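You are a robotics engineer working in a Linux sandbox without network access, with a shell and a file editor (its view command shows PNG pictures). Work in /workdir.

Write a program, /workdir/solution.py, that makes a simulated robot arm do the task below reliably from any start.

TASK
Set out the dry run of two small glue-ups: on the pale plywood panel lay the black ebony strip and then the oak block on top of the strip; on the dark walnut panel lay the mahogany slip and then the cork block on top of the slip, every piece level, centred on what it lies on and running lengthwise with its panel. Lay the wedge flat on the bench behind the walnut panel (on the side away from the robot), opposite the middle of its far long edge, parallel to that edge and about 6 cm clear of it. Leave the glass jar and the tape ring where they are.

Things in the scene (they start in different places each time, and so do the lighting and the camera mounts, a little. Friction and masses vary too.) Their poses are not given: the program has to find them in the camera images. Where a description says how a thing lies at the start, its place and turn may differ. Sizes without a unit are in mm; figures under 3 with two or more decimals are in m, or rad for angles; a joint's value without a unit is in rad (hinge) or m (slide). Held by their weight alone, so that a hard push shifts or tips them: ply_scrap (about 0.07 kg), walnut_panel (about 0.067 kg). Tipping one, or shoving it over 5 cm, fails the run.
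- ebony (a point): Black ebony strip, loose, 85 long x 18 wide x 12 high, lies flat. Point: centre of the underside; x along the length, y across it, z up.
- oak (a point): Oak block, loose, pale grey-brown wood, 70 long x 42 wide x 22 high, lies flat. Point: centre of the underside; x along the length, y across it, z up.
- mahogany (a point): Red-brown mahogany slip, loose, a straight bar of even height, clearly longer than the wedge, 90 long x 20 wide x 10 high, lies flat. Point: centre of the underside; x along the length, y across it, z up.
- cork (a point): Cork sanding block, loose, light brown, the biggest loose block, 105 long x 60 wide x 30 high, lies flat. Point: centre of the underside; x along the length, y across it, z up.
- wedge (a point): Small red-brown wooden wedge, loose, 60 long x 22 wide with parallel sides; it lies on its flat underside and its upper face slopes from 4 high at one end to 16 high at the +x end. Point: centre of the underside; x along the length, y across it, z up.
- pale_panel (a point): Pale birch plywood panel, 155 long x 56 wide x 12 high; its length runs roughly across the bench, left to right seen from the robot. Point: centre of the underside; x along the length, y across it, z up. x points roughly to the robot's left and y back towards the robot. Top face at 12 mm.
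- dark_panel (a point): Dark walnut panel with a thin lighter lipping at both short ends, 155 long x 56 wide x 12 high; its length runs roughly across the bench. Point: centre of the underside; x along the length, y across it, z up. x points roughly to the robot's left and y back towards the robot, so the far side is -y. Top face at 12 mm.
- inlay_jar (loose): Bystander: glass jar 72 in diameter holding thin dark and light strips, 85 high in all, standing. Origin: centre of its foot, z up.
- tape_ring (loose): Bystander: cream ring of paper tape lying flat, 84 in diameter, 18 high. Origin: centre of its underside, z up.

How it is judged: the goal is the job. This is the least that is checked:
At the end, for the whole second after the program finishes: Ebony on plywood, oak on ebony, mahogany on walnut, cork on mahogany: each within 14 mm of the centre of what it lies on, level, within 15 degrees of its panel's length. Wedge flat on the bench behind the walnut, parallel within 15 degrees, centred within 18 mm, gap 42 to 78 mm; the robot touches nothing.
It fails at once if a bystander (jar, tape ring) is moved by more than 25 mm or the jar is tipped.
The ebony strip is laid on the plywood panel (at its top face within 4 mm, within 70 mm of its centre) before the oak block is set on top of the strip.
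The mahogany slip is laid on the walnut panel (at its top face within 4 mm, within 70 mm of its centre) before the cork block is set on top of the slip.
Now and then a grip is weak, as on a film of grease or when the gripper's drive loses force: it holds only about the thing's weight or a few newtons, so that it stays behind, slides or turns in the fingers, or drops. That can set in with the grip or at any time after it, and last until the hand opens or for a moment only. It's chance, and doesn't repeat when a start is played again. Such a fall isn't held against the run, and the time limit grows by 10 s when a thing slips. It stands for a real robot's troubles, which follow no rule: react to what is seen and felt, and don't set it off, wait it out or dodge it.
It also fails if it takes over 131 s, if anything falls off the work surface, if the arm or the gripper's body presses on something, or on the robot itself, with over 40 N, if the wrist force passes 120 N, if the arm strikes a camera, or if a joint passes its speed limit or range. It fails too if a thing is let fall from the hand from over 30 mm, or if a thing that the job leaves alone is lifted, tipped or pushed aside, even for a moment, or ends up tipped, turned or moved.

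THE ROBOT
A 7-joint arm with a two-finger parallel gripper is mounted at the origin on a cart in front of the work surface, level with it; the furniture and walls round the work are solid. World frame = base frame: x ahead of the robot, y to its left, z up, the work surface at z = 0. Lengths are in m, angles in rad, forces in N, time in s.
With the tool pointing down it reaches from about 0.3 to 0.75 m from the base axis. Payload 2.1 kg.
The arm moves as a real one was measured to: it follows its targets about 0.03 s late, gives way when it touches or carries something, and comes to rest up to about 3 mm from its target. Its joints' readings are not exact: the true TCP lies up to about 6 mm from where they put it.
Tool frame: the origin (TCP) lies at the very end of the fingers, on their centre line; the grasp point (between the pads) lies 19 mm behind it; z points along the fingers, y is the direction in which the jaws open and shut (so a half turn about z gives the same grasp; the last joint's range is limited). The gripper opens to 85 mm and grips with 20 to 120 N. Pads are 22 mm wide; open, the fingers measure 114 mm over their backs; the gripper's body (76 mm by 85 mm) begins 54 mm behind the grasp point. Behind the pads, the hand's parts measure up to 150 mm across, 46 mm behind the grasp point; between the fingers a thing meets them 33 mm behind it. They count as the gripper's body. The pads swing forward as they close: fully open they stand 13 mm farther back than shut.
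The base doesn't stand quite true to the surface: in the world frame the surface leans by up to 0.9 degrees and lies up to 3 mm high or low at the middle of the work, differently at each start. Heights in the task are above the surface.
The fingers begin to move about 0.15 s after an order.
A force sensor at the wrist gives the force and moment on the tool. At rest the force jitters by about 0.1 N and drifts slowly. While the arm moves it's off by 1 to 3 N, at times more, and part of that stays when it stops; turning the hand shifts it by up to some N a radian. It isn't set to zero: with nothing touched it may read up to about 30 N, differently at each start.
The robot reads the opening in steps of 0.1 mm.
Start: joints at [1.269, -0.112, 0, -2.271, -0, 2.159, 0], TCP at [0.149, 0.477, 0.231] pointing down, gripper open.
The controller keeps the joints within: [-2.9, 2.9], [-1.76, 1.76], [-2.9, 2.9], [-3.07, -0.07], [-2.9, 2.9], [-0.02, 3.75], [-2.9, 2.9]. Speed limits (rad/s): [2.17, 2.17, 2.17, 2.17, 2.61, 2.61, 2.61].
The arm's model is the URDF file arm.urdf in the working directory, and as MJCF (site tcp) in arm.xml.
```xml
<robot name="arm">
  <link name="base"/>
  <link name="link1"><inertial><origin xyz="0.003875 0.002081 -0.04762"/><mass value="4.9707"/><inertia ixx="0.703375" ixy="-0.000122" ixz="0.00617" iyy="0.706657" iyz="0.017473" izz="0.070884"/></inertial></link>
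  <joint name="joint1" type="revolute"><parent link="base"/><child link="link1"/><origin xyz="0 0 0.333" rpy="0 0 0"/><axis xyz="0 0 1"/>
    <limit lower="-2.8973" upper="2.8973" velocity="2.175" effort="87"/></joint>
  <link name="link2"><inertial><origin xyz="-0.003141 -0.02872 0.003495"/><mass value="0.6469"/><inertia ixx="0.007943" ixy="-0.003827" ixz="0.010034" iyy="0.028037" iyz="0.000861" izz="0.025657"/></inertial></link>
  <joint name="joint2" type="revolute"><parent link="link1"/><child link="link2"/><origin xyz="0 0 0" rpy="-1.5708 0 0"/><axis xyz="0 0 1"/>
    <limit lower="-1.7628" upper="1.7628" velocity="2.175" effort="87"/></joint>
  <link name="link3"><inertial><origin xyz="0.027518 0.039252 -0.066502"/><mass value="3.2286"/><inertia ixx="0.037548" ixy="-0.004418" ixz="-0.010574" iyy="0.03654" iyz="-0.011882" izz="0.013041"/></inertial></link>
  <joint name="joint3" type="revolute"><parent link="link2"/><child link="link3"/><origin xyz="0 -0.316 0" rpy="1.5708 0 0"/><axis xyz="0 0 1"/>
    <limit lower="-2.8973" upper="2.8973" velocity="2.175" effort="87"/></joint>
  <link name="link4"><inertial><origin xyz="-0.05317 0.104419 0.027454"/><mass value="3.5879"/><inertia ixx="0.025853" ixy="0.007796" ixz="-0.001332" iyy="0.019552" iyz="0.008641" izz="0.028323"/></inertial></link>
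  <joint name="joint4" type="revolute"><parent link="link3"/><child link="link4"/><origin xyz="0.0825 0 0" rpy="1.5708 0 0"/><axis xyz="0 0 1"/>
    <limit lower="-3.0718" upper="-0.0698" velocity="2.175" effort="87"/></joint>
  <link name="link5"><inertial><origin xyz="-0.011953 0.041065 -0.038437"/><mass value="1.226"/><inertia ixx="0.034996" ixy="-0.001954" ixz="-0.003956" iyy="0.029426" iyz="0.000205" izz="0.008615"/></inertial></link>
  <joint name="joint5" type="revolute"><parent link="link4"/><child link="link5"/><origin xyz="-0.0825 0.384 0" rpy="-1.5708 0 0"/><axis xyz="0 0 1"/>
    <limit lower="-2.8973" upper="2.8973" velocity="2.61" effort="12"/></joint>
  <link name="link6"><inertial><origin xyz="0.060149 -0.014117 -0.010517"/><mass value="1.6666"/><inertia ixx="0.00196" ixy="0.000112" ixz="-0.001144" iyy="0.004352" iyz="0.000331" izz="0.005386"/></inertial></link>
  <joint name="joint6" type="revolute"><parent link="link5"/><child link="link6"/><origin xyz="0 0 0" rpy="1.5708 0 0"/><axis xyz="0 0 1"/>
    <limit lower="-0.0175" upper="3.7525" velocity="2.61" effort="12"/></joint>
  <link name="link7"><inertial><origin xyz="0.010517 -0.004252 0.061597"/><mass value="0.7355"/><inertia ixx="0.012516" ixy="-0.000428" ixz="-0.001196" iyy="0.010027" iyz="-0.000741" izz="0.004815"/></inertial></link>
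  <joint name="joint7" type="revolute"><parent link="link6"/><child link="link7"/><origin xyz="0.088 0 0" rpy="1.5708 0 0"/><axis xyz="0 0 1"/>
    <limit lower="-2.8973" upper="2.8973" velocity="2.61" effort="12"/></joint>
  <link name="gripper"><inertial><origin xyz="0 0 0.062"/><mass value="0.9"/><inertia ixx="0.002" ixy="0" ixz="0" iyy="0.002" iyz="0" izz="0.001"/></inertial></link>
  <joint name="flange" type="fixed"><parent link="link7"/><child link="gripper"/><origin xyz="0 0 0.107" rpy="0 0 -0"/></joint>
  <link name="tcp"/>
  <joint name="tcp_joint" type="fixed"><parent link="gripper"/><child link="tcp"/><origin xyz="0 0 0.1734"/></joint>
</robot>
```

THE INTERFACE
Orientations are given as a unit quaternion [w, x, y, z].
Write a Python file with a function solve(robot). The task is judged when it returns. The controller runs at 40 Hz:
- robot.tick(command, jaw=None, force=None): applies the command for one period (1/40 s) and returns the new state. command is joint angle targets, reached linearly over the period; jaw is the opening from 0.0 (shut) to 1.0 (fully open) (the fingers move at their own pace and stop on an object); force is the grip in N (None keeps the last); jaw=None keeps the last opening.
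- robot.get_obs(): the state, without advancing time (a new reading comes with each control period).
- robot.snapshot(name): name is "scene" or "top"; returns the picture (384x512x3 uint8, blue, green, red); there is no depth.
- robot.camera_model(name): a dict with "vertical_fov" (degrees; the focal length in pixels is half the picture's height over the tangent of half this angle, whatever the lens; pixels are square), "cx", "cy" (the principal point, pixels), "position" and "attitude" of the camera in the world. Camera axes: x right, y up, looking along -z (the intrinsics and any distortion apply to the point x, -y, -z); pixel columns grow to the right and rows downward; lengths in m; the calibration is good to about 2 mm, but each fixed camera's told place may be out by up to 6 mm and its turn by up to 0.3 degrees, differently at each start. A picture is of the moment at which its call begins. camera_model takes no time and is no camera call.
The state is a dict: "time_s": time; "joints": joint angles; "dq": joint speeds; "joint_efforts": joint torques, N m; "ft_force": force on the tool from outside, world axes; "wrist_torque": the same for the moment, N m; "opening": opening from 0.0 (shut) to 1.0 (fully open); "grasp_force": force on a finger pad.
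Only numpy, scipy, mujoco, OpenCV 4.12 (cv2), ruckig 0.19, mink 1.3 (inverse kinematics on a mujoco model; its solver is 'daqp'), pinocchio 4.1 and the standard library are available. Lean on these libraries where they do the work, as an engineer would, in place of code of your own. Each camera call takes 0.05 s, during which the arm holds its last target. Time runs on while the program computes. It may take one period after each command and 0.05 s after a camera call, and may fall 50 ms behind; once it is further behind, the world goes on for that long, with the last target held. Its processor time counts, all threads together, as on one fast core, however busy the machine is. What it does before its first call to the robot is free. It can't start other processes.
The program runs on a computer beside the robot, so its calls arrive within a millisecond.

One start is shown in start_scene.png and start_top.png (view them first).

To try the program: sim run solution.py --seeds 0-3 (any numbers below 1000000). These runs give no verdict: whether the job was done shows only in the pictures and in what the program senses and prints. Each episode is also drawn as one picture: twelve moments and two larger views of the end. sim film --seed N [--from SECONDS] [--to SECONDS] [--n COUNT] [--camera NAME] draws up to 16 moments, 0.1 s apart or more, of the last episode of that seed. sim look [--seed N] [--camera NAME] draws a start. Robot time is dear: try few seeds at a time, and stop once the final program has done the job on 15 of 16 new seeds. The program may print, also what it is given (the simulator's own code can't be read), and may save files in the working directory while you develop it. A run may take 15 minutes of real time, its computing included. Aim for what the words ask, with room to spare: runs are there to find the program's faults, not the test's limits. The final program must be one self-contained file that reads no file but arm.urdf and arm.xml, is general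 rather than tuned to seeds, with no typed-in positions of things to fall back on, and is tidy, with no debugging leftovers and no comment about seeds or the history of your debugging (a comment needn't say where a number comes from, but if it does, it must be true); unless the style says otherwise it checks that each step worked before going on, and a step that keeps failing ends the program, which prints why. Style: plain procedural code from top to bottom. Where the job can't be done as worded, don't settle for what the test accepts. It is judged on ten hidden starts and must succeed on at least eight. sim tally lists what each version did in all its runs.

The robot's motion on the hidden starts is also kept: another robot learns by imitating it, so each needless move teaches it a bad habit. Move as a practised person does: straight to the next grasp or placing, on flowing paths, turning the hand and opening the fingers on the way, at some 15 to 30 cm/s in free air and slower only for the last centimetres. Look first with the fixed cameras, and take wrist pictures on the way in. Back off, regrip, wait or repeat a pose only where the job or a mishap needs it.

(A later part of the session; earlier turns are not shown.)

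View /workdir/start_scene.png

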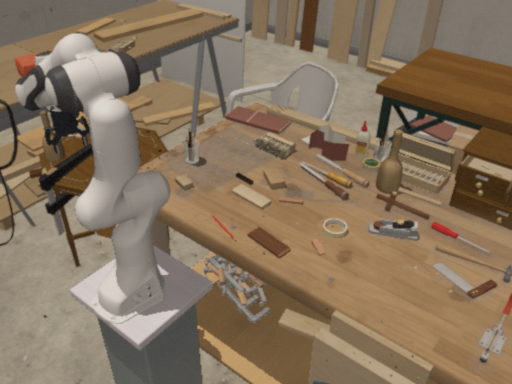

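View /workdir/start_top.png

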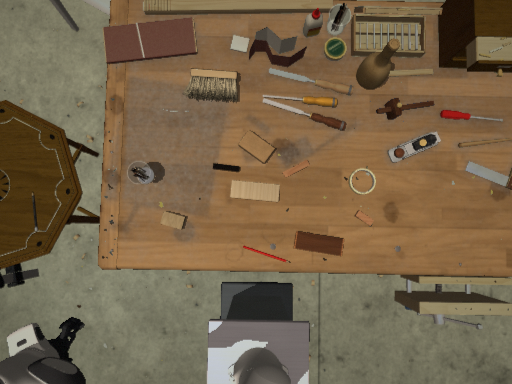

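```bash
cd /workdir; sed -i '/# DEV$/d' solution.py; awk 'length>120{print FILENAME": "FNR}' solution.py; cat solution.py | head -c 29000
```

```bash
cd /workdir; grep -v '# DEV$' solution.py | tail -c +29001
```

```text
solution.py: 567
"""Set out two dry glue-ups and a wedge.

The overhead camera finds the pieces by outline and colour. Heights come from touch. Each piece is
checked in a later picture, which also tells how far the camera's frame is off the arm's.

A place on the bench is (x, y, turn) in the camera's frame.
A hand pose is (x, y, z, yaw, pitch, roll) in the arm's frame; all angles zero is straight down.
"""
from itertools import permutations, product
from types import SimpleNamespace

import cv2
import mink
import mujoco
import numpy as np
import ruckig
from scipy.ndimage import gaussian_filter1d
from scipy.spatial.transform import Rotation

# ------------------------------------------------------------------------------------ the job

# Length, width and height; the wedge's height is that at its middle.
SIZE = {
    "pale_panel": (0.155, 0.056, 0.012),
    "dark_panel": (0.155, 0.056, 0.012),
    "oak": (0.070, 0.042, 0.022),
    "cork": (0.105, 0.060, 0.030),
    "ebony": (0.085, 0.018, 0.012),
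    "mahogany": (0.090, 0.020, 0.010),
    "wedge": (0.060, 0.022, 0.010),
}
LIES_ON = {"ebony": "pale_panel", "oak": "ebony", "mahogany": "dark_panel", "cork": "mahogany", "wedge": None}
PANEL_OF = {"ebony": "pale_panel", "oak": "pale_panel", "mahogany": "dark_panel", "cork": "dark_panel"}
STRIP_ON = {"pale_panel": "ebony", "dark_panel": "mahogany"}
BLOCKS = ("oak", "cork")
WEDGE_GAP = 0.060
WEDGE_LEEWAY = 0.014  # how far the wedge may give way to something that stands on its spot
JAR_RADIUS, JAR_HEIGHT, JAR_STRIPS_HEIGHT = 0.036, 0.085, 0.150
RING_RADIUS, RING_HEIGHT = 0.042, 0.018
MAX_TRIES = 6
LAID_DOUBT = 0.006  # how far a piece that was laid down properly is expected to be off
ANYWHERE = 0.2  # the doubt from which a piece is looked for on the whole bench
TIPPING_ROLL = np.radians(42)  # past the angle at which any piece topples off its side

# ------------------------------------------------------------------------------------ the robot

PERIOD = 1 / 40
FULL_OPENING = 0.085
GRIP_FORCE = 40
RELEASE = 0.013  # how much wider than the piece the fingers open to let go
PAD_GIVE = 0.0014  # the opening reads this much less than the width gripped
CRUISE, CREEP, ACCELERATION, JERK = 0.27, 0.028, 0.8, 8.0
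WAY_PER_UNIT = 1, 1, 1, 0.18, 0.35, 0.35  # the metres of path that a unit of each pose coordinate counts for
TOUCH_FORCE, BUMP_FORCE = 4.0, 12.0
WRIST_LIMIT = 2.75
MAX_JOINT_STEP = 0.8 * PERIOD * np.array([2.17, 2.17, 2.17, 2.17, 2.61, 2.61, 2.61])
# The arm's springs and dampers, fitted to its recorded motion: flange position, flange turn, joints.
STIFFNESS = 1280, 70, (95, 155, 115, 75, 135, 47, 24)
DAMPING = 25, 1, (4.2, 6.2, 3.4, 4.9, 3.0, 1.9, 1.1)
# The arm's bulk as capsules: link, the two ends in its frame, radius.
BULK = (
    ("link2", (0, 0, -0.06), (0, 0, 0.06), 0.07), ("link3", (0, 0, -0.25), (0.06, 0.04, -0.02), 0.07),
    ("link4", (0, 0, -0.06), (0, 0, 0.06), 0.068), ("link4", (0, 0, 0.03), (-0.0825, 0.12, 0), 0.065),
    ("link5", (0, 0, -0.26), (0, 0.06, -0.1), 0.06), ("link5", (0, 0.08, -0.1), (0, 0.085, 0), 0.055),
    ("link6", (0, 0, -0.03), (0.088, 0, 0), 0.055), ("link7", (0, 0, -0.06), (0, 0, 0.13), 0.05),
    ("link7", (0, 0, 0.08), (0.042, 0.042, 0.08), 0.042), ("gripper", (0, -0.045, 0.09), (0, 0.045, 0.09), 0.036),
    ("gripper", (0, -0.04, 0.15), (0, 0.04, 0.15), 0.022),
)

MODEL = mujoco.MjModel.from_xml_path("arm.xml")
DATA = mujoco.MjData(MODEL)
IK = mink.Configuration(MODEL)
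IK_HAND = mink.FrameTask("tcp", "site", position_cost=1.0, orientation_cost=0.3)
IK_ELBOW = mink.PostureTask(MODEL, cost=[0, 0, 0.3, 0, 0, 0, 0])
IK_ELBOW.set_target(np.zeros(7))
IK_LIMITS = [mink.ConfigurationLimit(MODEL)]

# ------------------------------------------------------------------------------------ the pictures

# Log BGR -> brightness, red against green, green against blue. Shadows mainly change the first.
COLOUR_AXES = np.float32([[0.2, 0.5, 0.3], [0, -3, 3], [-1.5, 1.5, 0]])
# Colour relative to the bench, its spread, and the contrast that counts as a full edge.
LOOKS = {
    "pale_panel": ((0.35, -0.42, -0.18), (0.20, 0.30, 0.10), 0.25),
    "dark_panel": ((-0.58, 0.62, 0.03), (0.25, 0.28, 0.15), 0.50),
    "ebony": ((-0.90, -0.20, -0.25), (0.22, 0.35, 0.30), 0.65),
    "mahogany": ((0.03, 0.28, 0.00), (0.20, 0.14, 0.08), 0.22),
    "wedge": ((0.14, 0.17, -0.04), (0.15, 0.17, 0.07), 0.15),
    "oak": ((0.19, -0.29, -0.12), (0.15, 0.12, 0.06), 0.20),
    "cork": ((0.08, -0.03, 0.00), (0.15, 0.10, 0.06), 0.12),
}
# The evenly coloured part of each top face, inside its bevels and lipping.
FACE = {name: (size[0] - 0.002, size[1] - 0.002) for name, size in SIZE.items()}
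FACE.update(dark_panel=(0.145, 0.054), cork=(0.099, 0.054), ebony=(0.084, 0.017))
LOOKS_LIKE = {"wedge": "mahogany", "mahogany": "wedge"}
LEAST_SCORE = 0.15
SURE_SCORE = {"pale_panel": 0.33, "dark_panel": 0.22, "ebony": 0.22, "mahogany": 0.27, "wedge": 0.23,
              "oak": 0.25, "cork": 0.36}

CELL, BORDER = 0.003, 30
PLAN_X, PLAN_Y = np.arange(0.21, 0.78, CELL), np.arange(-0.57, 0.57, CELL)
PLAN_XY = np.stack(np.meshgrid(PLAN_X, PLAN_Y, indexing="ij"), axis=-1)
IN_REACH = np.abs(np.linalg.norm(PLAN_XY, axis=-1) - 0.52) < 0.24


def turn_matrix(angle):
    return np.array([[np.cos(angle), -np.sin(angle)], [np.sin(angle), np.cos(angle)]])


def half_turn_wrap(angle):
    return (angle + np.pi / 2) % np.pi - np.pi / 2


def circle(radius, count=16):
    angles = np.arange(count) * 2 * np.pi / count
    return radius * np.c_[np.cos(angles), np.sin(angles)]


def dot(a, b):
    return np.einsum("...i,...i", a, b)


def make_view(image, camera):
    """A picture as colours relative to the bench, with its projection."""
    focal = image.shape[0] / 2 / np.tan(np.radians(camera["vertical_fov"]) / 2)
    lens = np.array([[focal, 0, camera["cx"]], [0, focal, camera["cy"]], [0, 0, 1]])
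    turn = np.diag([1, -1, -1]) @ Rotation.from_quat(np.roll(camera["attitude"], -1)).as_matrix().T
    view = SimpleNamespace(projection=lens @ np.c_[turn, -turn @ camera["position"]],
                           colour=cv2.transform(np.log(image + np.float32(8)), COLOUR_AXES))
    bench = sample(view, *np.meshgrid(np.linspace(0.3, 0.65, 40), np.linspace(-0.4, 0.4, 80)), 0.0)
    view.colour -= np.median(bench[bench[..., 2] > 0.3], axis=0)  # the warm pixels: not the arm
    view.colour[..., 0] = np.maximum(view.colour[..., 0], -1.25)
    return view


def sample(view, x, y, z):
    u, v, w = (p[0] * x + p[1] * y + (p[2] * z + p[3]) for p in view.projection)
    return cv2.remap(view.colour, np.float32(u / w), np.float32(v / w), cv2.INTER_LINEAR,
                     borderMode=cv2.BORDER_REPLICATE)


def plan_of(view, z):
    """The picture squared up on the level z, with a border."""
    x, y = (axis[0] + CELL * np.arange(-BORDER, len(axis) + BORDER) for axis in (PLAN_X, PLAN_Y))
    return sample(view, *np.meshgrid(x, y, indexing="ij"), z)


def mean_over(plan, offsets):
    """For every cell of the plan, its mean over the given offsets from that cell."""
    total = np.zeros(IN_REACH.shape, np.float32)
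    for i, j in np.round(offsets / CELL).astype(int) + BORDER:
        total += plan[i:i + len(PLAN_X), j:j + len(PLAN_Y)]
    return total / len(offsets)


def likeness(colour, name):
    mean, spread, _ = LOOKS[name]
    off = (colour - np.float32(mean)) / np.float32(spread)
    off[..., 0] = np.maximum(off[..., 0], 0.25 * off[..., 0])  # darker may be only a shadow
    return 1 / (1 + 0.5 * dot(off, off))


def outline_score(view, name, face, places, z):
    """How well each place shows an even face of the right colour that ends at all four sides."""
    length, width = face
    edge = np.r_[[(a * length, side * width / 2, 0, side) for side in (-1, 1) for a in np.linspace(-0.45, 0.45, 14)],
                 [(side * length / 2, a * width, side, 0) for side in (-1, 1) for a in np.linspace(-0.36, 0.36, 7)]]
    u, v = np.concatenate([edge[:, :2] + out * edge[:, 2:] for out in (-0.006, -0.0016, 0.0016)]).T
    x, y, turn = places.T[:, :, None]
    colour = sample(view, x + np.cos(turn) * u - np.sin(turn) * v, y + np.sin(turn) * u + np.cos(turn) * v, z)
    core, inner, outer = np.split(colour, 3, axis=1)
    patchiness = (core - core.mean(axis=1, keepdims=True)) * np.float32([0.1, 1, 1])
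    outer, inner, uneven = (np.tanh(np.sqrt(dot(change, change)) / LOOKS[name][2])
                            for change in (outer - core, inner - core, patchiness))
    sides = np.stack([side.mean(axis=1) for side in np.split(outer - inner, [14, 28, 35], axis=1)])
    edges = 1 / (1 / (np.maximum(sides, 0) + 0.02)).mean(axis=0)  # harmonic mean: the weakest side counts most
    return edges * np.sqrt(likeness(core, name).mean(axis=1) * (1 - uneven.mean(axis=1)))


def refine(view, name, face, place, z):
    """The best fitting place within some 10 mm of the given one, and its score."""
    grid = np.array(list(product(np.linspace(-1, 1, 7), repeat=3))) * [1, 1, 1.5 / face[0]]
    for span in (0.0075, 0.003, 0.001):
        places = place + span * grid
        scores = outline_score(view, name, face, places, z)
        place = places[scores.argmax()]
    return place, scores.max()


def search(view, name, face, z, allowed):
    """The best fitting place among the allowed cells of the plan, and its score."""
    length, width = face
    plan = plan_of(view, z)
    gx, gy = (cv2.Sobel(plan, -1, *order, scale=0.25 / LOOKS[name][2]) for order in ((0, 1), (1, 0)))
    xx, xy, yy = dot(gx, gx), dot(gx, gy), dot(gy, gy)
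    even, odd = (cv2.GaussianBlur(part / (xx + yy + 0.5), (3, 3), 0) for part in (xx - yy, 2 * xy))
    alike = cv2.blur(likeness(plan, name), (3, 3))
    if width > 0.03:
        alike /= 1 + cv2.blur(xx + yy, (3, 3))
    long_side = np.c_[np.linspace(-0.42, 0.42, 6) * length, np.full(6, width / 2)]
    short_side = np.c_[np.full(3, length / 2), np.linspace(-0.3, 0.3, 3) * width]
    inside = np.c_[np.linspace(-0.4, 0.4, 6) * length, np.resize([-0.2, 0.2], 6) * width]
    best, best_turn = np.zeros((2,) + IN_REACH.shape, np.float32)
    for turn in np.radians(np.arange(0, 180, 6)):
        edge = even * np.float32(np.cos(2 * turn)) + odd * np.float32(np.sin(2 * turn))
        frame = turn_matrix(turn).T
        score = np.square(np.square(mean_over(alike, inside @ frame)))
        for side, facing in ((long_side, -1), (-long_side, -1), (short_side, 1), (-short_side, 1)):
            score *= np.maximum(facing * mean_over(edge, side @ frame), 0) + 0.05
        best_turn[score > best] = turn
        np.maximum(best, score, out=best)
    best *= allowed
    fits = []
    for _ in range(4):
        i, j = np.unravel_index(best.argmax(), best.shape)
        fits.append(refine(view, name, face, np.r_[PLAN_XY[i, j], best_turn[i, j]], z))
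        cv2.circle(best, (int(j), int(i)), 5, 0, -1)
    return max(fits, key=lambda fit: fit[1])


def cells_near(xy, radius):
    return np.linalg.norm(PLAN_XY - xy[:2], axis=-1) < radius


def bench_cells(view):
    """The cells within reach that lie well inside the bench: the hull of the largest stretch of wood."""
    wood = cv2.medianBlur(np.uint8(plan_of(view, 0.0)[..., 1] > -0.35), 15)
    wood = cv2.morphologyEx(wood, cv2.MORPH_OPEN, np.ones((21, 21)))
    largest = max(cv2.findContours(wood, cv2.RETR_EXTERNAL, cv2.CHAIN_APPROX_SIMPLE)[0], key=cv2.contourArea)
    bench = cv2.erode(cv2.fillConvexPoly(np.zeros_like(wood), cv2.convexHull(largest), 1), np.ones((19, 19)))
    return IN_REACH & (bench[BORDER:-BORDER, BORDER:-BORDER] > 0)


def peak(score, allowed):
    return PLAN_XY[np.unravel_index((score * allowed).argmax(), score.shape)]


def find_ring(view):
    cream = np.clip(plan_of(view, RING_HEIGHT) @ np.float32([1, -0.5, 0]), 0, 0.6)
    inside, tape, outside = (mean_over(cream, circle(RING_RADIUS + out)) for out in (-0.015, -0.003, 0.009))
    return peak(tape - np.maximum(inside, outside), IN_REACH)


def find_jar(view, things):
    """The jar is a grey disc with dark strips in its middle and bench before and behind; its rim pins it down."""
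    plan = plan_of(view, 0.6 * JAR_HEIGHT)
    grey, around = np.clip(-plan[..., 2], 0.1, 0.4), circle(0.052)
    glass = np.minimum(mean_over(grey, circle(0.018)), mean_over(grey, circle(0.031)))
    near, far = (mean_over(grey, around[side * around[:, 0] > 0.01]) for side in (-1, 1))
    thin_and_dark = cv2.morphologyEx(plan[..., 0], cv2.MORPH_BLACKHAT, np.ones((9, 9)))
    strips = np.minimum(mean_over(cv2.blur(thin_and_dark, (5, 5)), circle(0.008)), 0.2)
    allowed = IN_REACH & (np.maximum(near, far) < 0.3) & ~cells_near(things["ebony"].place, 0.05)
    rough = peak(np.maximum(glass - 0.3 * (near + far) - 0.1, 0) * strips, allowed)
    thin_and_bright = cv2.morphologyEx(plan_of(view, JAR_HEIGHT)[..., 0], cv2.MORPH_TOPHAT, np.ones((3, 3)))
    return peak(mean_over(np.minimum(thin_and_bright, 0.08), circle(JAR_RADIUS - 0.001, 48)), cells_near(rough, 0.016))


def find_everything(view, allowed):
    """The state of each piece and panel.

    base: height of its underside. doubt: how far it may be from `place`, zero once seen there.
    moved_at: when it was last let go. laid: where the hand let go of it, in the arm's frame.
    """
    things = {}
    for name, size in SIZE.items():
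        place, score = search(view, name, FACE[name], size[2], allowed)
        if score < LEAST_SCORE:
            raise RuntimeError(f"cannot find the {name}")
        things[name] = SimpleNamespace(place=place, size=size, base=0.0, doubt=0.0, moved_at=0.0, laid=None, tries=0)
        allowed = allowed & (distance_to(things[name], PLAN_XY) > 0.01)
    return things


# ------------------------------------------------------------------------------------ the bench

def nearness(a, b):
    """Covariance of the camera-to-arm offset: a constant, a lean and a little local variation."""
    a, b = a[:, None] - [0.5, 0], b[None] - [0.5, 0]
    return 0.0045 ** 2 + 0.009 ** 2 * dot(a, b) + 0.0016 ** 2 * np.exp(-dot(a - b, a - b) / 0.15 ** 2)


def offset_at(world, xy):
    """Arm frame minus camera frame at the points xy, and the standard error of its z at the first of them.

    Each measurement is (x, y, unit direction, the offset along that direction).
    """
    xy = np.atleast_2d(xy)[:, :2]
    rows = np.reshape(world.measurements, (-1, 6))
    where, direction, value = rows[:, :2], rows[:, 2:5], rows[:, 5]
    inverse = np.linalg.inv(nearness(where, where) * (direction @ direction.T) + 0.0008 ** 2 * np.eye(len(rows)))
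    link = nearness(xy, where)
    height_link = link[0] * direction[:, 2]
    error = np.sqrt(nearness(xy[:1], xy[:1]).item() - height_link @ inverse @ height_link)
    return (link * (inverse @ value)) @ direction, error


def to_arm(world, points):
    points = np.atleast_2d(points)
    return points + offset_at(world, points)[0]


def height_margin(world, xy):
    return 0.003 + 2.2 * offset_at(world, xy)[1]


def note_height(world, xy, above_expected):
    world.measurements.append([*xy[:2], 0, 0, 1, offset_at(world, xy)[0][0, 2] + above_expected])


def outline(place, size, spacing=0.006):
    """Points round a rectangle's edge and along its middle."""
    along, across = (np.linspace(-extent / 2, extent / 2, int(extent / spacing) + 2) for extent in size[:2])
    local = np.r_[list(product(along, (across[0], 0, across[-1]))), list(product((along[0], along[-1]), across))]
    return place[:2] + local @ turn_matrix(place[2]).T


def distance_to(thing, xy):
    """Distance of points from a thing's footprint, negative inside."""
    over = np.abs((xy - thing.place[:2]) @ turn_matrix(thing.place[2])) - np.divide(thing.size[:2], 2)
    return np.linalg.norm(np.maximum(over, 0), axis=-1) + np.minimum(over.max(axis=-1), 0)


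def at_height(xy, z):
    return np.c_[xy, np.full(len(xy), z)]


def top_of(thing):
    return thing.base + thing.size[2]


def lying_on(world, name):
    """The pieces that came down on this one, wholly or in part."""
    thing = world.things[name]
    return [other for other, piece in world.things.items() if piece.moved_at > thing.moved_at and other in LIES_ON
            and other != world.held and distance_to(thing, outline(piece.place, piece.size, 0.012)).min() < -0.002]


def rest_height(world, name):
    """The height of whatever was under the piece's centre when it came down."""
    piece = world.things[name]
    return max((top_of(thing) for thing in world.things.values()
                if thing.moved_at < piece.moved_at and distance_to(thing, piece.place[:2]) < 0), default=0.0)


def obstacles(world, leave_out=(), above=0.0):
    """Points on the upper edges of everything that stands higher than `above`, in the arm's frame."""
    points = [at_height(outline(thing.place, thing.size), top_of(thing))
              for name, thing in world.things.items() if name not in leave_out and top_of(thing) > above + 0.001]
    points += [at_height(world.jar + circle(JAR_RADIUS + 0.006, 32), share * JAR_HEIGHT) for share in (0.3, 0.7, 1.05)]
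    points += [at_height(world.jar + circle(0.02), z) for z in np.linspace(JAR_HEIGHT, JAR_STRIPS_HEIGHT, 3)]
    points.append(at_height(world.ring + circle(RING_RADIUS + 0.002, 40), RING_HEIGHT + 0.002))
    return to_arm(world, np.concatenate(points))


def behind_walnut(world, shift):
    """The wedge's spot, moved by (along, across) the walnut panel."""
    panel = world.things["dark_panel"]
    turn = half_turn_wrap(panel.place[2] + np.pi / 2) - np.pi / 2  # so that "across" points away from the robot
    across = panel.size[1] / 2 + WEDGE_GAP + SIZE["wedge"][1] / 2
    return np.r_[panel.place[:2] + turn_matrix(turn) @ np.add(shift, (0, across)), turn]


def wedge_shift(world):
    """The least shift of the wedge's spot that clears the things that stay put; None if there is none."""
    steps = np.linspace(-WEDGE_LEEWAY, WEDGE_LEEWAY, 15)
    for shift in sorted(product(steps, steps), key=lambda shift: np.hypot(*shift)):
        spot = outline(behind_walnut(world, shift), SIZE["wedge"])
        if min(distance_to(world.things["pale_panel"], spot).min(),
               np.linalg.norm(spot - world.jar, axis=1).min() - JAR_RADIUS - 0.02,
               np.linalg.norm(spot - world.ring, axis=1).min() - RING_RADIUS) > 0.007:
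            return np.round(shift, 6)
    return None


def goal_of(world, name):
    """Where the piece belongs, and the height of its underside there."""
    if name == "wedge":
        return behind_walnut(world, world.wedge_shift), 0.0
    support = world.things[LIES_ON[name]]
    return np.r_[support.place[:2], world.things[PANEL_OF[name]].place[2]], top_of(support)


def misplacement(world, name):
    """The piece's distance from its goal along and across the panel, and its turn."""
    goal, _ = goal_of(world, name)
    error = world.things[name].place - goal
    return np.r_[error[:2] @ turn_matrix(goal[2]), half_turn_wrap(error[2])]


def in_place(world, name):
    """Whether the piece lies flat at its goal, on nothing but what it should lie on."""
    thing = world.things[name]
    error = misplacement(world, name)
    if name == "wedge":
        limit = np.maximum(np.abs(world.wedge_shift) + 0.003, 0.011)
        centred = (np.abs(error[:2] + world.wedge_shift) < limit).all()
    else:
        centred = np.linalg.norm(error[:2]) < 0.009
    if name in BLOCKS:
        centred = centred and abs(error[1]) < 0.0065 and in_place(world, LIES_ON[name])
    under = {other for other in world.things if name in lying_on(world, other)}
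    return (centred and abs(error[2]) < np.radians(8) and thing.size == SIZE[name]
            and under == {LIES_ON[name], PANEL_OF.get(name)} - {None})


def free_spot(world, name):
    """The nearest clear patch of bench, within easy reach, on which to set a piece aside."""
    points = obstacles(world, [name])[:, :2]
    spots = np.array(list(product(np.arange(0.44, 0.61, 0.02), np.arange(-0.24, 0.25, 0.02))))
    room = np.linalg.norm(spots[:, None] - points, axis=2).min(axis=1)
    merit = np.minimum(room, 0.12) - 0.1 * np.linalg.norm(spots - world.things[name].place[:2], axis=1)
    x, y = spots[merit.argmax()]
    return np.array([x, y, np.arctan2(y, x)])  # pointing at the robot, so that the hand can roll sideways


# ------------------------------------------------------------------------------------ the arm

def hand_turn(pose):
    return Rotation.from_euler("ZYX", pose[..., 3:]).as_matrix()


def raised(pose, height):
    return pose + np.multiply.outer(height, np.eye(6)[2])


def joints_for(pose, guess, rounds=2):
    rotation = mink.SO3.from_matrix(hand_turn(pose) @ np.diag([1.0, -1, -1]))
    IK_HAND.set_target(mink.SE3.from_rotation_and_translation(rotation, pose[:3]))
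    IK.update(guess)
    for _ in range(rounds):
        IK.integrate_inplace(mink.solve_ik(IK, [IK_HAND, IK_ELBOW], 1.0, "daqp", 1e-6, limits=IK_LIMITS), 1.0)
    return IK.q


def wrist_angle(xy, yaw):
    return np.arctan2(xy[1], xy[0]) - yaw


def joints_far_away(pose):
    guess = np.array([np.arctan2(pose[1], pose[0]), 0.3, 0, -2.3, 0, 2.6, wrist_angle(pose, pose[3])])
    return joints_for(pose, np.clip(guess, *MODEL.jnt_range.T), rounds=4)


def within_range(pose):
    joints = joints_far_away(pose)
    spare = np.abs(joints[:, None] - MODEL.jnt_range).min()
    return spare > 0.12 and np.linalg.norm(tcp_of(joints) - pose[:3]) < 0.002


def tcp_of(joints):
    DATA.qpos = joints
    mujoco.mj_kinematics(MODEL, DATA)
    return DATA.site("tcp").xpos.copy()


def lead(before, joints, after):
    """How far the targets must lead for the springy arm to pass through these three joint positions in turn."""
    speed = (after - before) / (2 * PERIOD)
    DATA.qpos = joints
    mujoco.mj_forward(MODEL, DATA)
    torque, slide, spin = np.zeros(7), np.zeros((3, 7)), np.zeros((3, 7))
    mujoco.mj_mulM(MODEL, DATA, torque, (after - 2 * joints + before) / PERIOD ** 2)
    mujoco.mj_jacBody(MODEL, DATA, slide, spin, MODEL.body("gripper").id)
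    stiffness, damping = (a * slide.T @ slide + b * spin.T @ spin + np.diag(c) for a, b, c in (STIFFNESS, DAMPING))
    return np.linalg.solve(stiffness, torque + damping @ speed)


def pad_setback(opening):
    """How far the fingertips stand behind the TCP: they swing on links, 13 mm back when fully open."""
    return 0.0572 - np.sqrt(0.0575 ** 2 - (opening / 2 - 0.0055) ** 2)


def hand_boxes(opening, closing_to=None):
    """Fingers, linkage, body and wrist as boxes (low corner, high corner); y is mirrored, z is up from the TCP."""
    half, inner = opening / 2, (closing_to or opening) / 2
    return [((-0.011, inner, pad_setback(2 * inner)), (0.011, half + 0.009, 0.06)),
            ((-0.014, half, pad_setback(opening) + 0.015), (0.014, half + 0.0145, 0.06)),
            ((-0.02, -0.075, 0.048), (0.02, half + 0.033, 0.11)),
            ((-0.02, -0.075, 0.065), (0.02, 0.07, 0.11)),
            ((-0.043, -0.043, 0.073), (0.043, 0.043, 0.2)),
            ((-0.06, -0.06, 0.16), (0.06, 0.06, 0.4))]


def clearance(poses, boxes, points):
    """For each hand pose, the least distance from the boxes to the points."""
    poses = np.atleast_2d(poses)
    local = np.float32((points - poses[:, None, :3]) @ hand_turn(poses))
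    local[..., 1] = np.abs(local[..., 1])
    least = np.full(len(poses), np.inf)
    for low, high in np.float32(boxes):
        x, y, z = (np.maximum(low[i] - local[..., i], local[..., i] - high[i]) for i in range(3))
        outside = np.sqrt(np.maximum(x, 0) ** 2 + np.maximum(y, 0) ** 2 + np.maximum(z, 0) ** 2)
        least = np.minimum(least, (outside + np.minimum(np.maximum(np.maximum(x, y), z), 0)).min(axis=1))
    return least


def arch(start, end, rise, fall, height, swerve):
    """A path straight up by `rise`, over at `height` on rounded corners, and straight down by `fall`."""
    corner = min(0.5, 0.07 / max(np.linalg.norm(end[:2] - start[:2]), 1e-6))
    first, last = start[2] + rise, end[2] + fall
    leave, arrive = max(height, first), max(height, last)
    bend = np.linspace(0, 1, 12)
    share = np.r_[0, corner * bend ** 2, np.linspace(corner, 1 - corner, 14)[1:-1], 1 - corner * (1 - bend) ** 2, 1]
    path = start + np.outer(share, end - start)
    path[1:-1, 2] = leave + (arrive - leave) * share[1:-1]
    path[1:13, 2] -= min(leave - first, 0.06) * (1 - bend) ** 2
    path[-13:-1, 2] -= min(arrive - last, 0.06) * bend ** 2
    outward = (start[:2] + end[:2]) / np.linalg.norm(start[:2] + end[:2])
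    path[:, :2] -= swerve * np.outer(4 * share * (1 - share), outward)
    return path


def clear_path(start, end, rise, fall, boxes, points):
    """The lowest arch that keeps clear, bent sideways if that spares a climb over the jar."""
    lowest = max(start[2] + rise if rise else 0, end[2] + fall if fall else 0)
    lowest += min(0.02, 0.004 + 0.12 * np.linalg.norm(end[:2] - start[:2]))
    best, best_room = None, -np.inf
    for extra, swerve in ((0, 0), (0.012, 0), (0.025, 0), (0.045, 0), (0.02, 0.04), (0.02, -0.04), (0.045, 0.07),
                          (0.08, 0), (0.14, 0)):
        path = arch(start, end, rise, fall, lowest + extra, swerve)
        tested = path[3:-3:2]
        from_ends = np.minimum(*(np.linalg.norm(tested[:, :2] - pose[:2], axis=1) for pose in (start, end)))
        room = (clearance(tested, boxes, points) - np.minimum(0.016, 0.003 + 0.4 * from_ends)).min()
        if room >= 0:
            return path
        if room > best_room + 0.002:
            best, best_room = path, room
    return best


def timed(path, creep):
    """The path at the control rate, and the step from which its last `creep` metres are taken slowly."""
    steps = np.diff(path, axis=0) * WAY_PER_UNIT
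    way = np.r_[0, np.cumsum(np.linalg.norm(steps, axis=1) + 1e-9)]
    plan, profile = ruckig.InputParameter(1), ruckig.Trajectory(1)
    plan.current_position, plan.target_position = [0], [max(way[-1] - creep, 0.002)]
    plan.target_velocity = [CREEP if creep else 0]
    plan.max_velocity, plan.max_acceleration, plan.max_jerk = [CRUISE], [ACCELERATION], [JERK]
    ruckig.Ruckig(1).calculate(plan, profile)
    times = np.arange(-2 * PERIOD, profile.duration + creep / CREEP + 3 * PERIOD, PERIOD)
    gone = [profile.at_time(np.clip(t, 0, profile.duration))[0][0] + bool(creep) * CREEP * max(t - profile.duration, 0)
            for t in times]
    poses = np.column_stack([np.interp(gone, way, axis) for axis in path.T])
    return gaussian_filter1d(poses, 1.8, axis=0, mode="nearest"), int(profile.duration / PERIOD) + 2


def tick(arm, pose, following=None):
    """One control period towards the pose. Given the following pose too, the targets lead so the arm does not ring."""
    trim = np.r_[arm.trim, 0, 0, 0, 0]
    command = joints = joints_for(pose + trim, arm.joints)
    if following is not None:
        command = joints + lead(joints_for(arm.pose + trim, joints), joints, joints_for(following + trim, joints))
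    arm.command = np.clip(command, arm.command - MAX_JOINT_STEP, arm.command + MAX_JOINT_STEP)
    arm.obs = arm.robot.tick(arm.command, jaw=arm.jaw / FULL_OPENING, force=GRIP_FORCE)
    arm.pose, arm.joints, arm.tcp = pose, joints, tcp_of(arm.obs["joints"])


def opening_of(arm):
    return arm.obs["opening"] * FULL_OPENING


def follow(arm, path, creep=0.0, jaw=None, holding=False):
    """Run along the path. Returns "lost" if the piece left the fingers, "touched" on contact, else "arrived"."""
    poses, slow_from = timed(path, creep)
    forces, grip = [], opening_of(arm)
    for step, (pose, following) in enumerate(zip(poses, poses[1:])):
        if jaw is not None and np.linalg.norm(pose[:3] - path[0, :3]) > path[1, 2] - path[0, 2]:  # clear of the last piece
            arm.jaw = jaw
        tick(arm, pose, following)
        forces.append(arm.obs["ft_force"][2])
        if holding and opening_of(arm) > grip - 0.003:
            arm.last_held = arm.tcp
        if holding and opening_of(arm) < 0.005:
            brake(arm, poses[step:])
            return "lost"
        off_end = np.linalg.norm(pose[:2] - poses[-1, :2])
        if off_end < 0.003:
            arm.trim = np.clip(arm.trim + 0.1 * (pose[:2] - arm.tcp[:2]), -0.004, 0.004)
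        if off_end < 0.015 and following[2] < pose[2] and step > 8:
            if forces[-1] - np.median(forces[-10:-2]) > (TOUCH_FORCE if step > slow_from else BUMP_FORCE):
                return "touched"
    return "arrived"


def brake(arm, poses):
    """Come to rest along the remaining poses, keeping the height."""
    steps = np.cumsum(np.linspace(1, 0, 12)[1:])
    slowed = np.column_stack([np.interp(steps, np.arange(len(poses)), axis) for axis in poses.T])
    slowed[:, 2] = np.maximum(slowed[:, 2], arm.pose[2] - 0.005)
    for pose, following in zip(slowed, slowed[1:]):
        tick(arm, pose, following)


def ease_to(arm, z, steps):
    start = arm.pose
    for share in np.linspace(0, 1, steps + 1)[1:]:
        tick(arm, raised(start, (z - start[2]) * share))


def wait_for_grip(arm):
    for step in range(60):
        before =
```

```text
opening_of(arm)
        tick(arm, arm.pose)
        if abs(opening_of(arm) - before) < 0.0002 and (arm.obs["grasp_force"] > GRIP_FORCE / 2 or step > 16):
            return


def wait_for_opening(arm):
    for _ in range(40):
        if opening_of(arm) > arm.jaw - 0.005 and arm.obs["grasp_force"] < 5:
            return
        tick(arm, arm.pose)
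    raise RuntimeError("the fingers do not open")


# ------------------------------------------------------------------------------------ looking

def in_sight(world, joints, points):
    """Which of the points the overhead camera can see past the arm."""
    tcp_of(joints)
    centres = np.concatenate([DATA.body(link).xpos + np.linspace(a, b, 5) @ DATA.body(link).xmat.reshape(3, 3).T
                              for link, a, b, _ in BULK]) - world.eye
    radii = np.repeat([capsule[3] for capsule in BULK], 5)
    rays = points - world.eye
    rays /= np.linalg.norm(rays, axis=1, keepdims=True)
    return (dot(centres, centres) - (rays @ centres.T) ** 2 > radii ** 2).all(axis=1)


def watch_points(world, name):
    """The points that must be in sight to check on a thing."""
    thing = world.things[name]
    if thing.doubt >= ANYWHERE:
        return at_height(PLAN_XY[world.bench][::150], 0.0)
    return at_height(outline(thing.place, np.add(thing.size, 2 * thing.doubt), 0.03), thing.base)


def best_fit(world, view, name):
    """A thing's place, score and size: near where it should be or, failing that, further off or on its side."""
    thing = world.things[name]
    length, width, height = SIZE[name]
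    fits = [(*refine(view, name, FACE[name], thing.place, thing.base + height), SIZE[name])]
    if fits[0][1] > SURE_SCORE[name] and thing.doubt <= LAID_DOUBT:
        return fits[0]
    allowed = world.bench & cells_near(thing.place, thing.doubt + 0.04 if thing.doubt < ANYWHERE else np.inf)
    if name in LOOKS_LIKE:
        allowed &= ~cells_near(world.things[LOOKS_LIKE[name]].place, 0.02)
    fits.append((*search(view, name, FACE[name], thing.base + height, allowed), SIZE[name]))
    if name in LIES_ON and thing.doubt > LAID_DOUBT and fits[1][1] < 1.3 * SURE_SCORE[name]:
        place, score = search(view, name, np.add(FACE[name], (0, height - width)), thing.base + width, allowed)
        fits.append((place, 0.8 * score, (length, height, width)))
    return max(fits, key=lambda fit: fit[1])


def find_again(world, view, name):
    """Update a thing from a picture if it shows clearly. Returns whether it did."""
    thing = world.things[name]
    place, score, size = best_fit(world, view, name)
    if score < (SURE_SCORE[name] if thing.doubt < ANYWHERE else LEAST_SCORE):
        return False
    seen_at = thing.base + size[2]
    thing.place, thing.size, thing.doubt = place, size, 0.0
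    if name in LIES_ON:
        thing.base = rest_height(world, name)
        thing.place[:2] += (world.eye[:2] - place[:2]) * (top_of(thing) - seen_at) / (world.eye[2] - seen_at)
        learn_offset(world, thing)
        along, across, turn = misplacement(world, name)
        print(f"{name} seen {along * 1000:+.1f} mm along, {across * 1000:+.1f} mm across and "
              f"{np.degrees(turn):+.1f} deg from its goal")
    return True


def learn_offset(world, thing):
    """The fingers centre a piece across its width, so where it is seen measures the camera against the arm."""
    laid, thing.laid = thing.laid, None
    if laid is None:
        return
    across, offset = turn_matrix(laid[2])[:, 1], laid[:2] - thing.place[:2]
    surprise = np.linalg.norm(offset - offset_at(world, thing.place)[0][0, :2])
    if surprise < 0.018 and abs(half_turn_wrap(laid[2] - thing.place[2])) < 0.07:
        world.measurements.append([*thing.place[:2], *across, 0, offset @ across])
    for other in world.things.values():
        if other.laid is not None:
            other.place = other.laid - np.r_[offset_at(world, other.laid)[0][0, :2], 0]


def unchecked(world):
    """The things that may have moved since they were seen and that nothing lies on, last moved first."""
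    names = [name for name, thing in world.things.items() if thing.doubt and name != world.held
             and set(lying_on(world, name)) <= ({STRIP_ON[name]} if name in STRIP_ON else set())]
    return sorted(names, key=lambda name: (name in LIES_ON, -world.things[name].moved_at))


def look(world, arm):
    """Check on the things that may have moved, as far as the arm does not hide them."""
    due = [name for name in unchecked(world) if in_sight(world, arm.joints, watch_points(world, name)).all()]
    if due:
        view = make_view(arm.robot.snapshot("top"), arm.robot.camera_model("top"))
        for name in due:
            find_again(world, view, name)


def step_aside_and_look(world, arm, names):
    """Move the least that lets the camera see the named things, and check on them."""
    wanted = np.concatenate([watch_points(world, name) for name in names])
    boxes, points = hand_boxes(arm.jaw), obstacles(world)
    bearing, reach = np.arctan2(arm.pose[1], arm.pose[0]), np.linalg.norm(arm.pose[:2])
    spots = [np.r_[turn_matrix(bearing + swing)[:, 0] * radius, max(arm.pose[2], 0.1), arm.pose[3] + swing, 0, 0]
             for swing in 0.14 * np.arange(-16, 17) for radius in (0.34, np.clip(reach, 0.42, 0.6))
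             if abs(bearing + swing) < (1.35 if radius < 0.4 else 0.9)]
    best, most = None, -1
    for spot in sorted(spots, key=lambda spot: np.linalg.norm(spot[:2] - arm.pose[:2])):
        share = in_sight(world, joints_far_away(spot), wanted).mean()
        if share > most and clearance(spot, boxes, points)[0] > 0.03:
            best, most = spot, share
        if most == 1:
            break
    follow(arm, clear_path(arm.pose, best, arm.rise, 0, boxes, points))
    arm.rise = 0.0
    view = make_view(arm.robot.snapshot("top"), arm.robot.camera_model("top"))
    for name in unchecked(world):
        thing = world.things[name]
        if name not in names:
            if in_sight(world, arm.joints, watch_points(world, name)).all():
                find_again(world, view, name)
        elif not find_again(world, view, name):
            if thing.doubt >= ANYWHERE:
                raise RuntimeError(f"cannot find the {name} any more")
            print(f"the {name} does not show clearly; looking from further off")
            thing.doubt = 0.08 if thing.doubt < 0.05 else ANYWHERE


# ------------------------------------------------------------------------------------ picking and placing

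def hand_pose(world, place, z, grasp):
    """The hand holding a piece that lies at the place, with the fingers' lowest edge at z."""
    xy = place[:2] + turn_matrix(place[2])[:, 0] * grasp.shift
    return np.r_[to_arm(world, [*xy, z + 0.011 * abs(np.sin(grasp.pitch))])[0], place[2], grasp.pitch, 0]


def least_turning(yaw, source, target):
    """The two places with their turns changed by half turns, so that the wrist turns least and stays in range."""
    first, swing = yaw + half_turn_wrap(source[2] - yaw), half_turn_wrap(target[2] - source[2])
    ways = [(start, start + turn) for start in (first, first - np.pi, first + np.pi)
            for turn in (swing, swing - np.copysign(np.pi, swing))
            if max(abs(wrist_angle(source, start)), abs(wrist_angle(target, start + turn))) < WRIST_LIMIT]
    start, end = min(ways, key=lambda way: abs(way[0] - yaw) + 1.5 * abs(way[1] - way[0]))
    return np.r_[source[:2], start], np.r_[target[:2], end]


def plan_grasp(world, arm, name, goal, goal_base):
    """Choose the grasp: central, upright and deep unless something is in the way.

    shift: along the piece. pitch: lean along it. tip: height of the fingertips above its underside.
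    """
    thing = world.things[name]
    length, width, height = thing.size
    source, target = least_turning(arm.pose[3], thing.place, goal)
    round_source, round_target = obstacles(world, [name], thing.base), obstacles(world, [name], goal_base)
    tips = (0.0025,) if SIZE[name][2] < 0.02 else (max(0.007, height - 0.03), height - 0.007)
    shares, pitches = (0, -0.13, 0.13, -0.26, 0.26), (0, -0.25, 0.25, -0.5, 0.5, -0.75, 0.75)
    options = [SimpleNamespace(source=source, target=target, shift=share * length, pitch=pitch, tip=tip,
                               opening=min(SIZE[name][1] + spare, FULL_OPENING), room=-np.inf,
                               effort=abs(share) + abs(pitch) + 20 * (0.026 - spare) + 40 * (tip - tips[0]))
               for share, pitch, spare, tip in product(shares, pitches, (0.026, 0.016), tips)]
    for grasp in sorted(options, key=lambda option: option.effort):
        pick = hand_pose(world, source, thing.base + grasp.tip, grasp)
        put = hand_pose(world, target, goal_base + grasp.tip, grasp)
        room = min(clearance(raised(pick, (0, 0.02, 0.05)), hand_boxes(grasp.opening, width), round_source).min(),
                   clearance(raised(put, (0, 0.02, 0.05)), hand_boxes(width + RELEASE), round_target).min())
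        if room > -0.005 and (not grasp.pitch or within_range(pick) and within_range(put)):
            grasp.room = room
        if grasp.room >= 0.008:
            break
    best = max(options, key=lambda option: min(option.room, 0.008) - 0.005 * option.effort)
    if best.room == -np.inf:
        raise RuntimeError(f"there is no room for the fingers round the {name} or its goal")
    return best


def pick_up(world, arm, name, grasp):
    """Go to the piece and close on it. Returns whether it is held as planned.

    For a thin piece the fingertips feel for the surface first, then close just above it.
    """
    thing = world.things[name]
    feel = SIZE[name][2] < 0.02
    margin, setback = height_margin(world, thing.place), pad_setback(grasp.opening)
    pose = hand_pose(world, grasp.source, thing.base + (-setback if feel else grasp.tip), grasp)
    fall = thing.size[2] + 0.004 + margin / 2 - (0 if feel else grasp.tip)
    path = clear_path(arm.pose, pose, arm.rise, fall, hand_boxes(grasp.opening), obstacles(world))
    if feel:
        result = follow(arm, np.r_[path, [raised(pose, -margin - 0.013)]], 2 * margin + 0.013, jaw=grasp.opening)
    else:
        result = follow(arm, path, jaw=grasp.opening)
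    arm.rise = thing.size[2] + 0.005
    early = arm.tcp[2] - pose[2]
    if result == "touched" and early > margin + 0.002 or result == "arrived" and feel:
        print(f"the fingers did not find the surface by the {name}")
        thing.doubt = 0.03
        return False
    arm.jaw = 0.0
    if feel:
        if abs(early) < margin + 0.002 and abs(grasp.pitch) < 0.3 and not thing.moved_at:
            note_height(world, thing.place, early)
        ease_to(arm, arm.tcp[2] + setback + grasp.tip, 4)
    tick(arm, arm.pose)
    look(world, arm)
    wait_for_grip(arm)
    gripped = opening_of(arm) + PAD_GIVE
    if abs(gripped - thing.size[1]) > 0.0035:
        print(f"the grip on the {name} is {gripped * 1000:.0f} mm wide")
        if abs(gripped - thing.size[2]) < 0.002:
            thing.size = thing.size[0], thing.size[2], thing.size[1]  # it lies on its other face
        else:
            thing.doubt = 0.03 if gripped > 0.005 else ANYWHERE
        let_go(world, arm, max(grasp.opening, gripped + RELEASE))
        return False
    if not feel:
        grasp.tip += arm.tcp[2] - pose[2]
    return True


def let_go(world, arm, opening):
    """Stop pressing down and open the fingers, using the moment of rest for a picture."""
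    arm.jaw = min(opening, FULL_OPENING)
    ease_to(arm, max(arm.pose[2], arm.tcp[2] + 0.0003), 2)
    look(world, arm)
    wait_for_opening(arm)


def put_down(world, arm, name, grasp, base, topple):
    """Carry the piece to the grasp's target, lower it until it is felt to rest, and let go.

    To topple it, the hand rolls to the clearer side first. Returns whether the piece came all the way.
    """
    thing = world.things[name]
    length, width, height = thing.size
    pose = hand_pose(world, grasp.target, base + grasp.tip, grasp)
    margin = height_margin(world, grasp.target)
    points = obstacles(world, [name])
    if topple:
        pose, margin = raised(pose, (width / 2 + 0.008) * np.sin(TIPPING_ROLL)), margin + 0.008
        rolled = np.array([np.r_[pose[:5], side * TIPPING_ROLL] for side in (-1, 1)])
        pose = rolled[clearance(rolled, hand_boxes(width + RELEASE), points).argmax()]
    piece = (-length / 2 - grasp.shift, -width / 2, -grasp.tip), (length / 2 - grasp.shift, width / 2, height)
    path = clear_path(arm.pose, pose, 0.008, margin + 0.004, hand_boxes(width) + [piece], points)
    result = follow(arm, np.r_[path, [raised(pose, -margin - 0.003)]], 2 * margin + 0.004, holding=True)
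    thing.moved_at = arm.obs["time_s"]
    if result == "lost":
        return False
    thing.place, thing.base = grasp.target, base
    as_expected = abs(arm.tcp[2] - pose[2]) < margin + 0.002 and abs(opening_of(arm) + PAD_GIVE - width) < 0.0035
    if result == "touched" and as_expected and not topple:
        thing.laid = np.r_[arm.tcp[:2] - turn_matrix(pose[3])[:, 0] * grasp.shift, pose[3]]
        thing.doubt = LAID_DOUBT
    else:
        thing.laid, thing.doubt = None, 0.02
    if LIES_ON[name] in STRIP_ON:
        world.things[LIES_ON[name]].doubt = LAID_DOUBT
    let_go(world, arm, max(width, opening_of(arm)) + RELEASE)
    arm.rise = height - grasp.tip + 0.005
    if topple:  # draw the fingers out along their length
        follow(arm, np.array([arm.pose, arm.pose + np.r_[0.035 * hand_turn(arm.pose)[:, 2], 0, 0, 0]]))
        thing.size, thing.doubt, arm.rise = SIZE[name], 0.03, 0.01
    return True


def note_drop(world, arm, name):
    """The piece lies near where it was last felt, and may have knocked its neighbours."""
    print(f"the {name} slipped out of the fingers")
    thing = world.things[name]
    thing.place, thing.laid = np.r_[arm.last_held[:2], arm.pose[3]], None
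    for other in world.things.values():
        if distance_to(other, thing.place[:2]) < 0.09:
            other.doubt = max(other.doubt, LAID_DOUBT)
    thing.base, thing.doubt, arm.rise = 0.0, 0.05, 0.02


def move_piece(world, arm, name, aside):
    """Take the piece to its goal or set it aside. One that lies on its side is tipped flat on a free patch."""
    thing = world.things[name]
    thing.tries += 1
    if thing.tries > MAX_TRIES:
        raise RuntimeError(f"the {name} is still not in place after {MAX_TRIES} tries")
    on_side = thing.size != SIZE[name]
    goal, base = (free_spot(world, name), 0.0) if aside or on_side else goal_of(world, name)
    grasp = plan_grasp(world, arm, name, goal, base)
    if not pick_up(world, arm, name, grasp):
        return
    if not (aside or on_side):  # the picture taken at the grip may have news of the goal
        if name in BLOCKS and not in_place(world, LIES_ON[name]):
            let_go(world, arm, grasp.opening)
            return
        goal, base = goal_of(world, name)
        grasp.target = np.r_[goal[:2], grasp.target[2] + half_turn_wrap(goal[2] - grasp.target[2])]
    world.held = name
    if not put_down(world, arm, name, grasp, base, topple=on_side):
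        note_drop(world, arm, name)
    world.held = None


# ------------------------------------------------------------------------------------ the task

def next_piece(world, arm, names):
    """The next piece, and the strips that the camera will see while it is gripped.

    It heads the order with the least travel in which each goal is ready, and each strip seen, in its turn.
    """
    goals = {name: goal_of(world, LIES_ON[name] if name in BLOCKS else name)[0] for name in names}
    first = {name: {LIES_ON[name], *lying_on(world, name)} for name in names}
    for name in set(names) - set(BLOCKS):
        spot = outline(goals[name], SIZE[name])
        first[name] |= {other for other in names if other != name and LIES_ON[other] != name
                        and distance_to(world.things[other], spot).min() < 0.03}
    panels = {strip: watch_points(world, panel) for panel, strip in STRIP_ON.items()}
    shows = {}
    for name in names:
        for stop, place in zip(("pick", "put"), least_turning(arm.pose[3], world.things[name].place, goals[name])):
            joints = joints_far_away(np.r_[place[:2], 0.02, place[2], 0, 0])
            shows[name, stop] = {strip for strip, points in panels.items() if in_sight(world, joints, points).all()}

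    def cost(order):
        total, here = 0, arm.pose[:2]
        unseen = {strip for strip in panels if world.things[strip].doubt}
        for i, name in enumerate(order):
            unseen -= shows[name, "pick"]
            total += np.linalg.norm(world.things[name].place[:2] - here)
            total += 10 * len(first[name] & set(order[i:])) + 0.5 * (LIES_ON[name] in unseen)
            total += 0.15 * (name in BLOCKS and i == 1 and not world.measurements)  # learn the offsets first
            total += 0.3 * i * (world.things[name].tries > 0)  # finish what was begun
            unseen = (unseen - shows[name, "put"]) | {name}
            here = goals[name][:2]
        return total

    name = min(permutations(names), key=cost)[0]
    return name, shows[name, "pick"]


def set_out(world, arm, pieces):
    """Move one piece after the other until all are in place and what can be seen has been checked."""
    for _ in range(40):
        todo = [name for name in pieces if not in_place(world, name)]
        unseen = unchecked(world)
        astray = [name for name in unseen if name in todo or world.things[name].doubt > LAID_DOUBT]
        if not todo and not unseen:
            return
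        if astray or not todo:
            step_aside_and_look(world, arm, astray or unseen)
            continue
        name, shown = next_piece(world, arm, todo)
        while lying_on(world, name):
            name = lying_on(world, name)[0]
        support = LIES_ON[name]
        knocked = name in BLOCKS and world.things[support].doubt and world.things[support].laid is None
        if name in BLOCKS and support in unseen and (knocked or support not in shown):
            step_aside_and_look(world, arm, [support])
            continue
        move_piece(world, arm, name, aside=name in BLOCKS and (knocked or support in todo))
    raise RuntimeError("the job makes no headway")


def solve(robot):
    obs = robot.get_obs()
    joints = np.array(obs["joints"])
    tcp = tcp_of(joints)
    yaw = np.arctan2(DATA.site("tcp").xmat[3], DATA.site("tcp").xmat[0])
    # trim: added to x and y against friction. rise: how far the hand must go straight up before it may travel.
    arm = SimpleNamespace(robot=robot, obs=obs, joints=joints, command=joints, tcp=tcp, last_held=tcp,
                          pose=np.r_[tcp, yaw, 0, 0], trim=np.zeros(2), jaw=FULL_OPENING, rise=0.0)
    camera = robot.camera_model("top")
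    view = make_view(robot.snapshot("top"), camera)
    world = SimpleNamespace(eye=np.array(camera["position"]), bench=bench_cells(view), ring=find_ring(view),
                            measurements=[], held=None)
    try:
        world.things = find_everything(view, world.bench & ~cells_near(world.ring, RING_RADIUS))
        world.jar = find_jar(view, world.things)
        world.wedge_shift = wedge_shift(world)
        if world.wedge_shift is None:
            world.wedge_shift = np.zeros(2)
            set_out(world, arm, [name for name in LIES_ON if name != "wedge"])
            raise RuntimeError("both stacks are set out, but something that stays put covers the wedge's spot")
        if world.wedge_shift.any():
            print(f"the wedge's spot is cramped: it is moved by {world.wedge_shift * 1000} mm (along, across)")
        set_out(world, arm, list(LIES_ON))
        print("done: all five pieces are in place")
    except RuntimeError as reason:
        print(f"stopped: {reason}")
```

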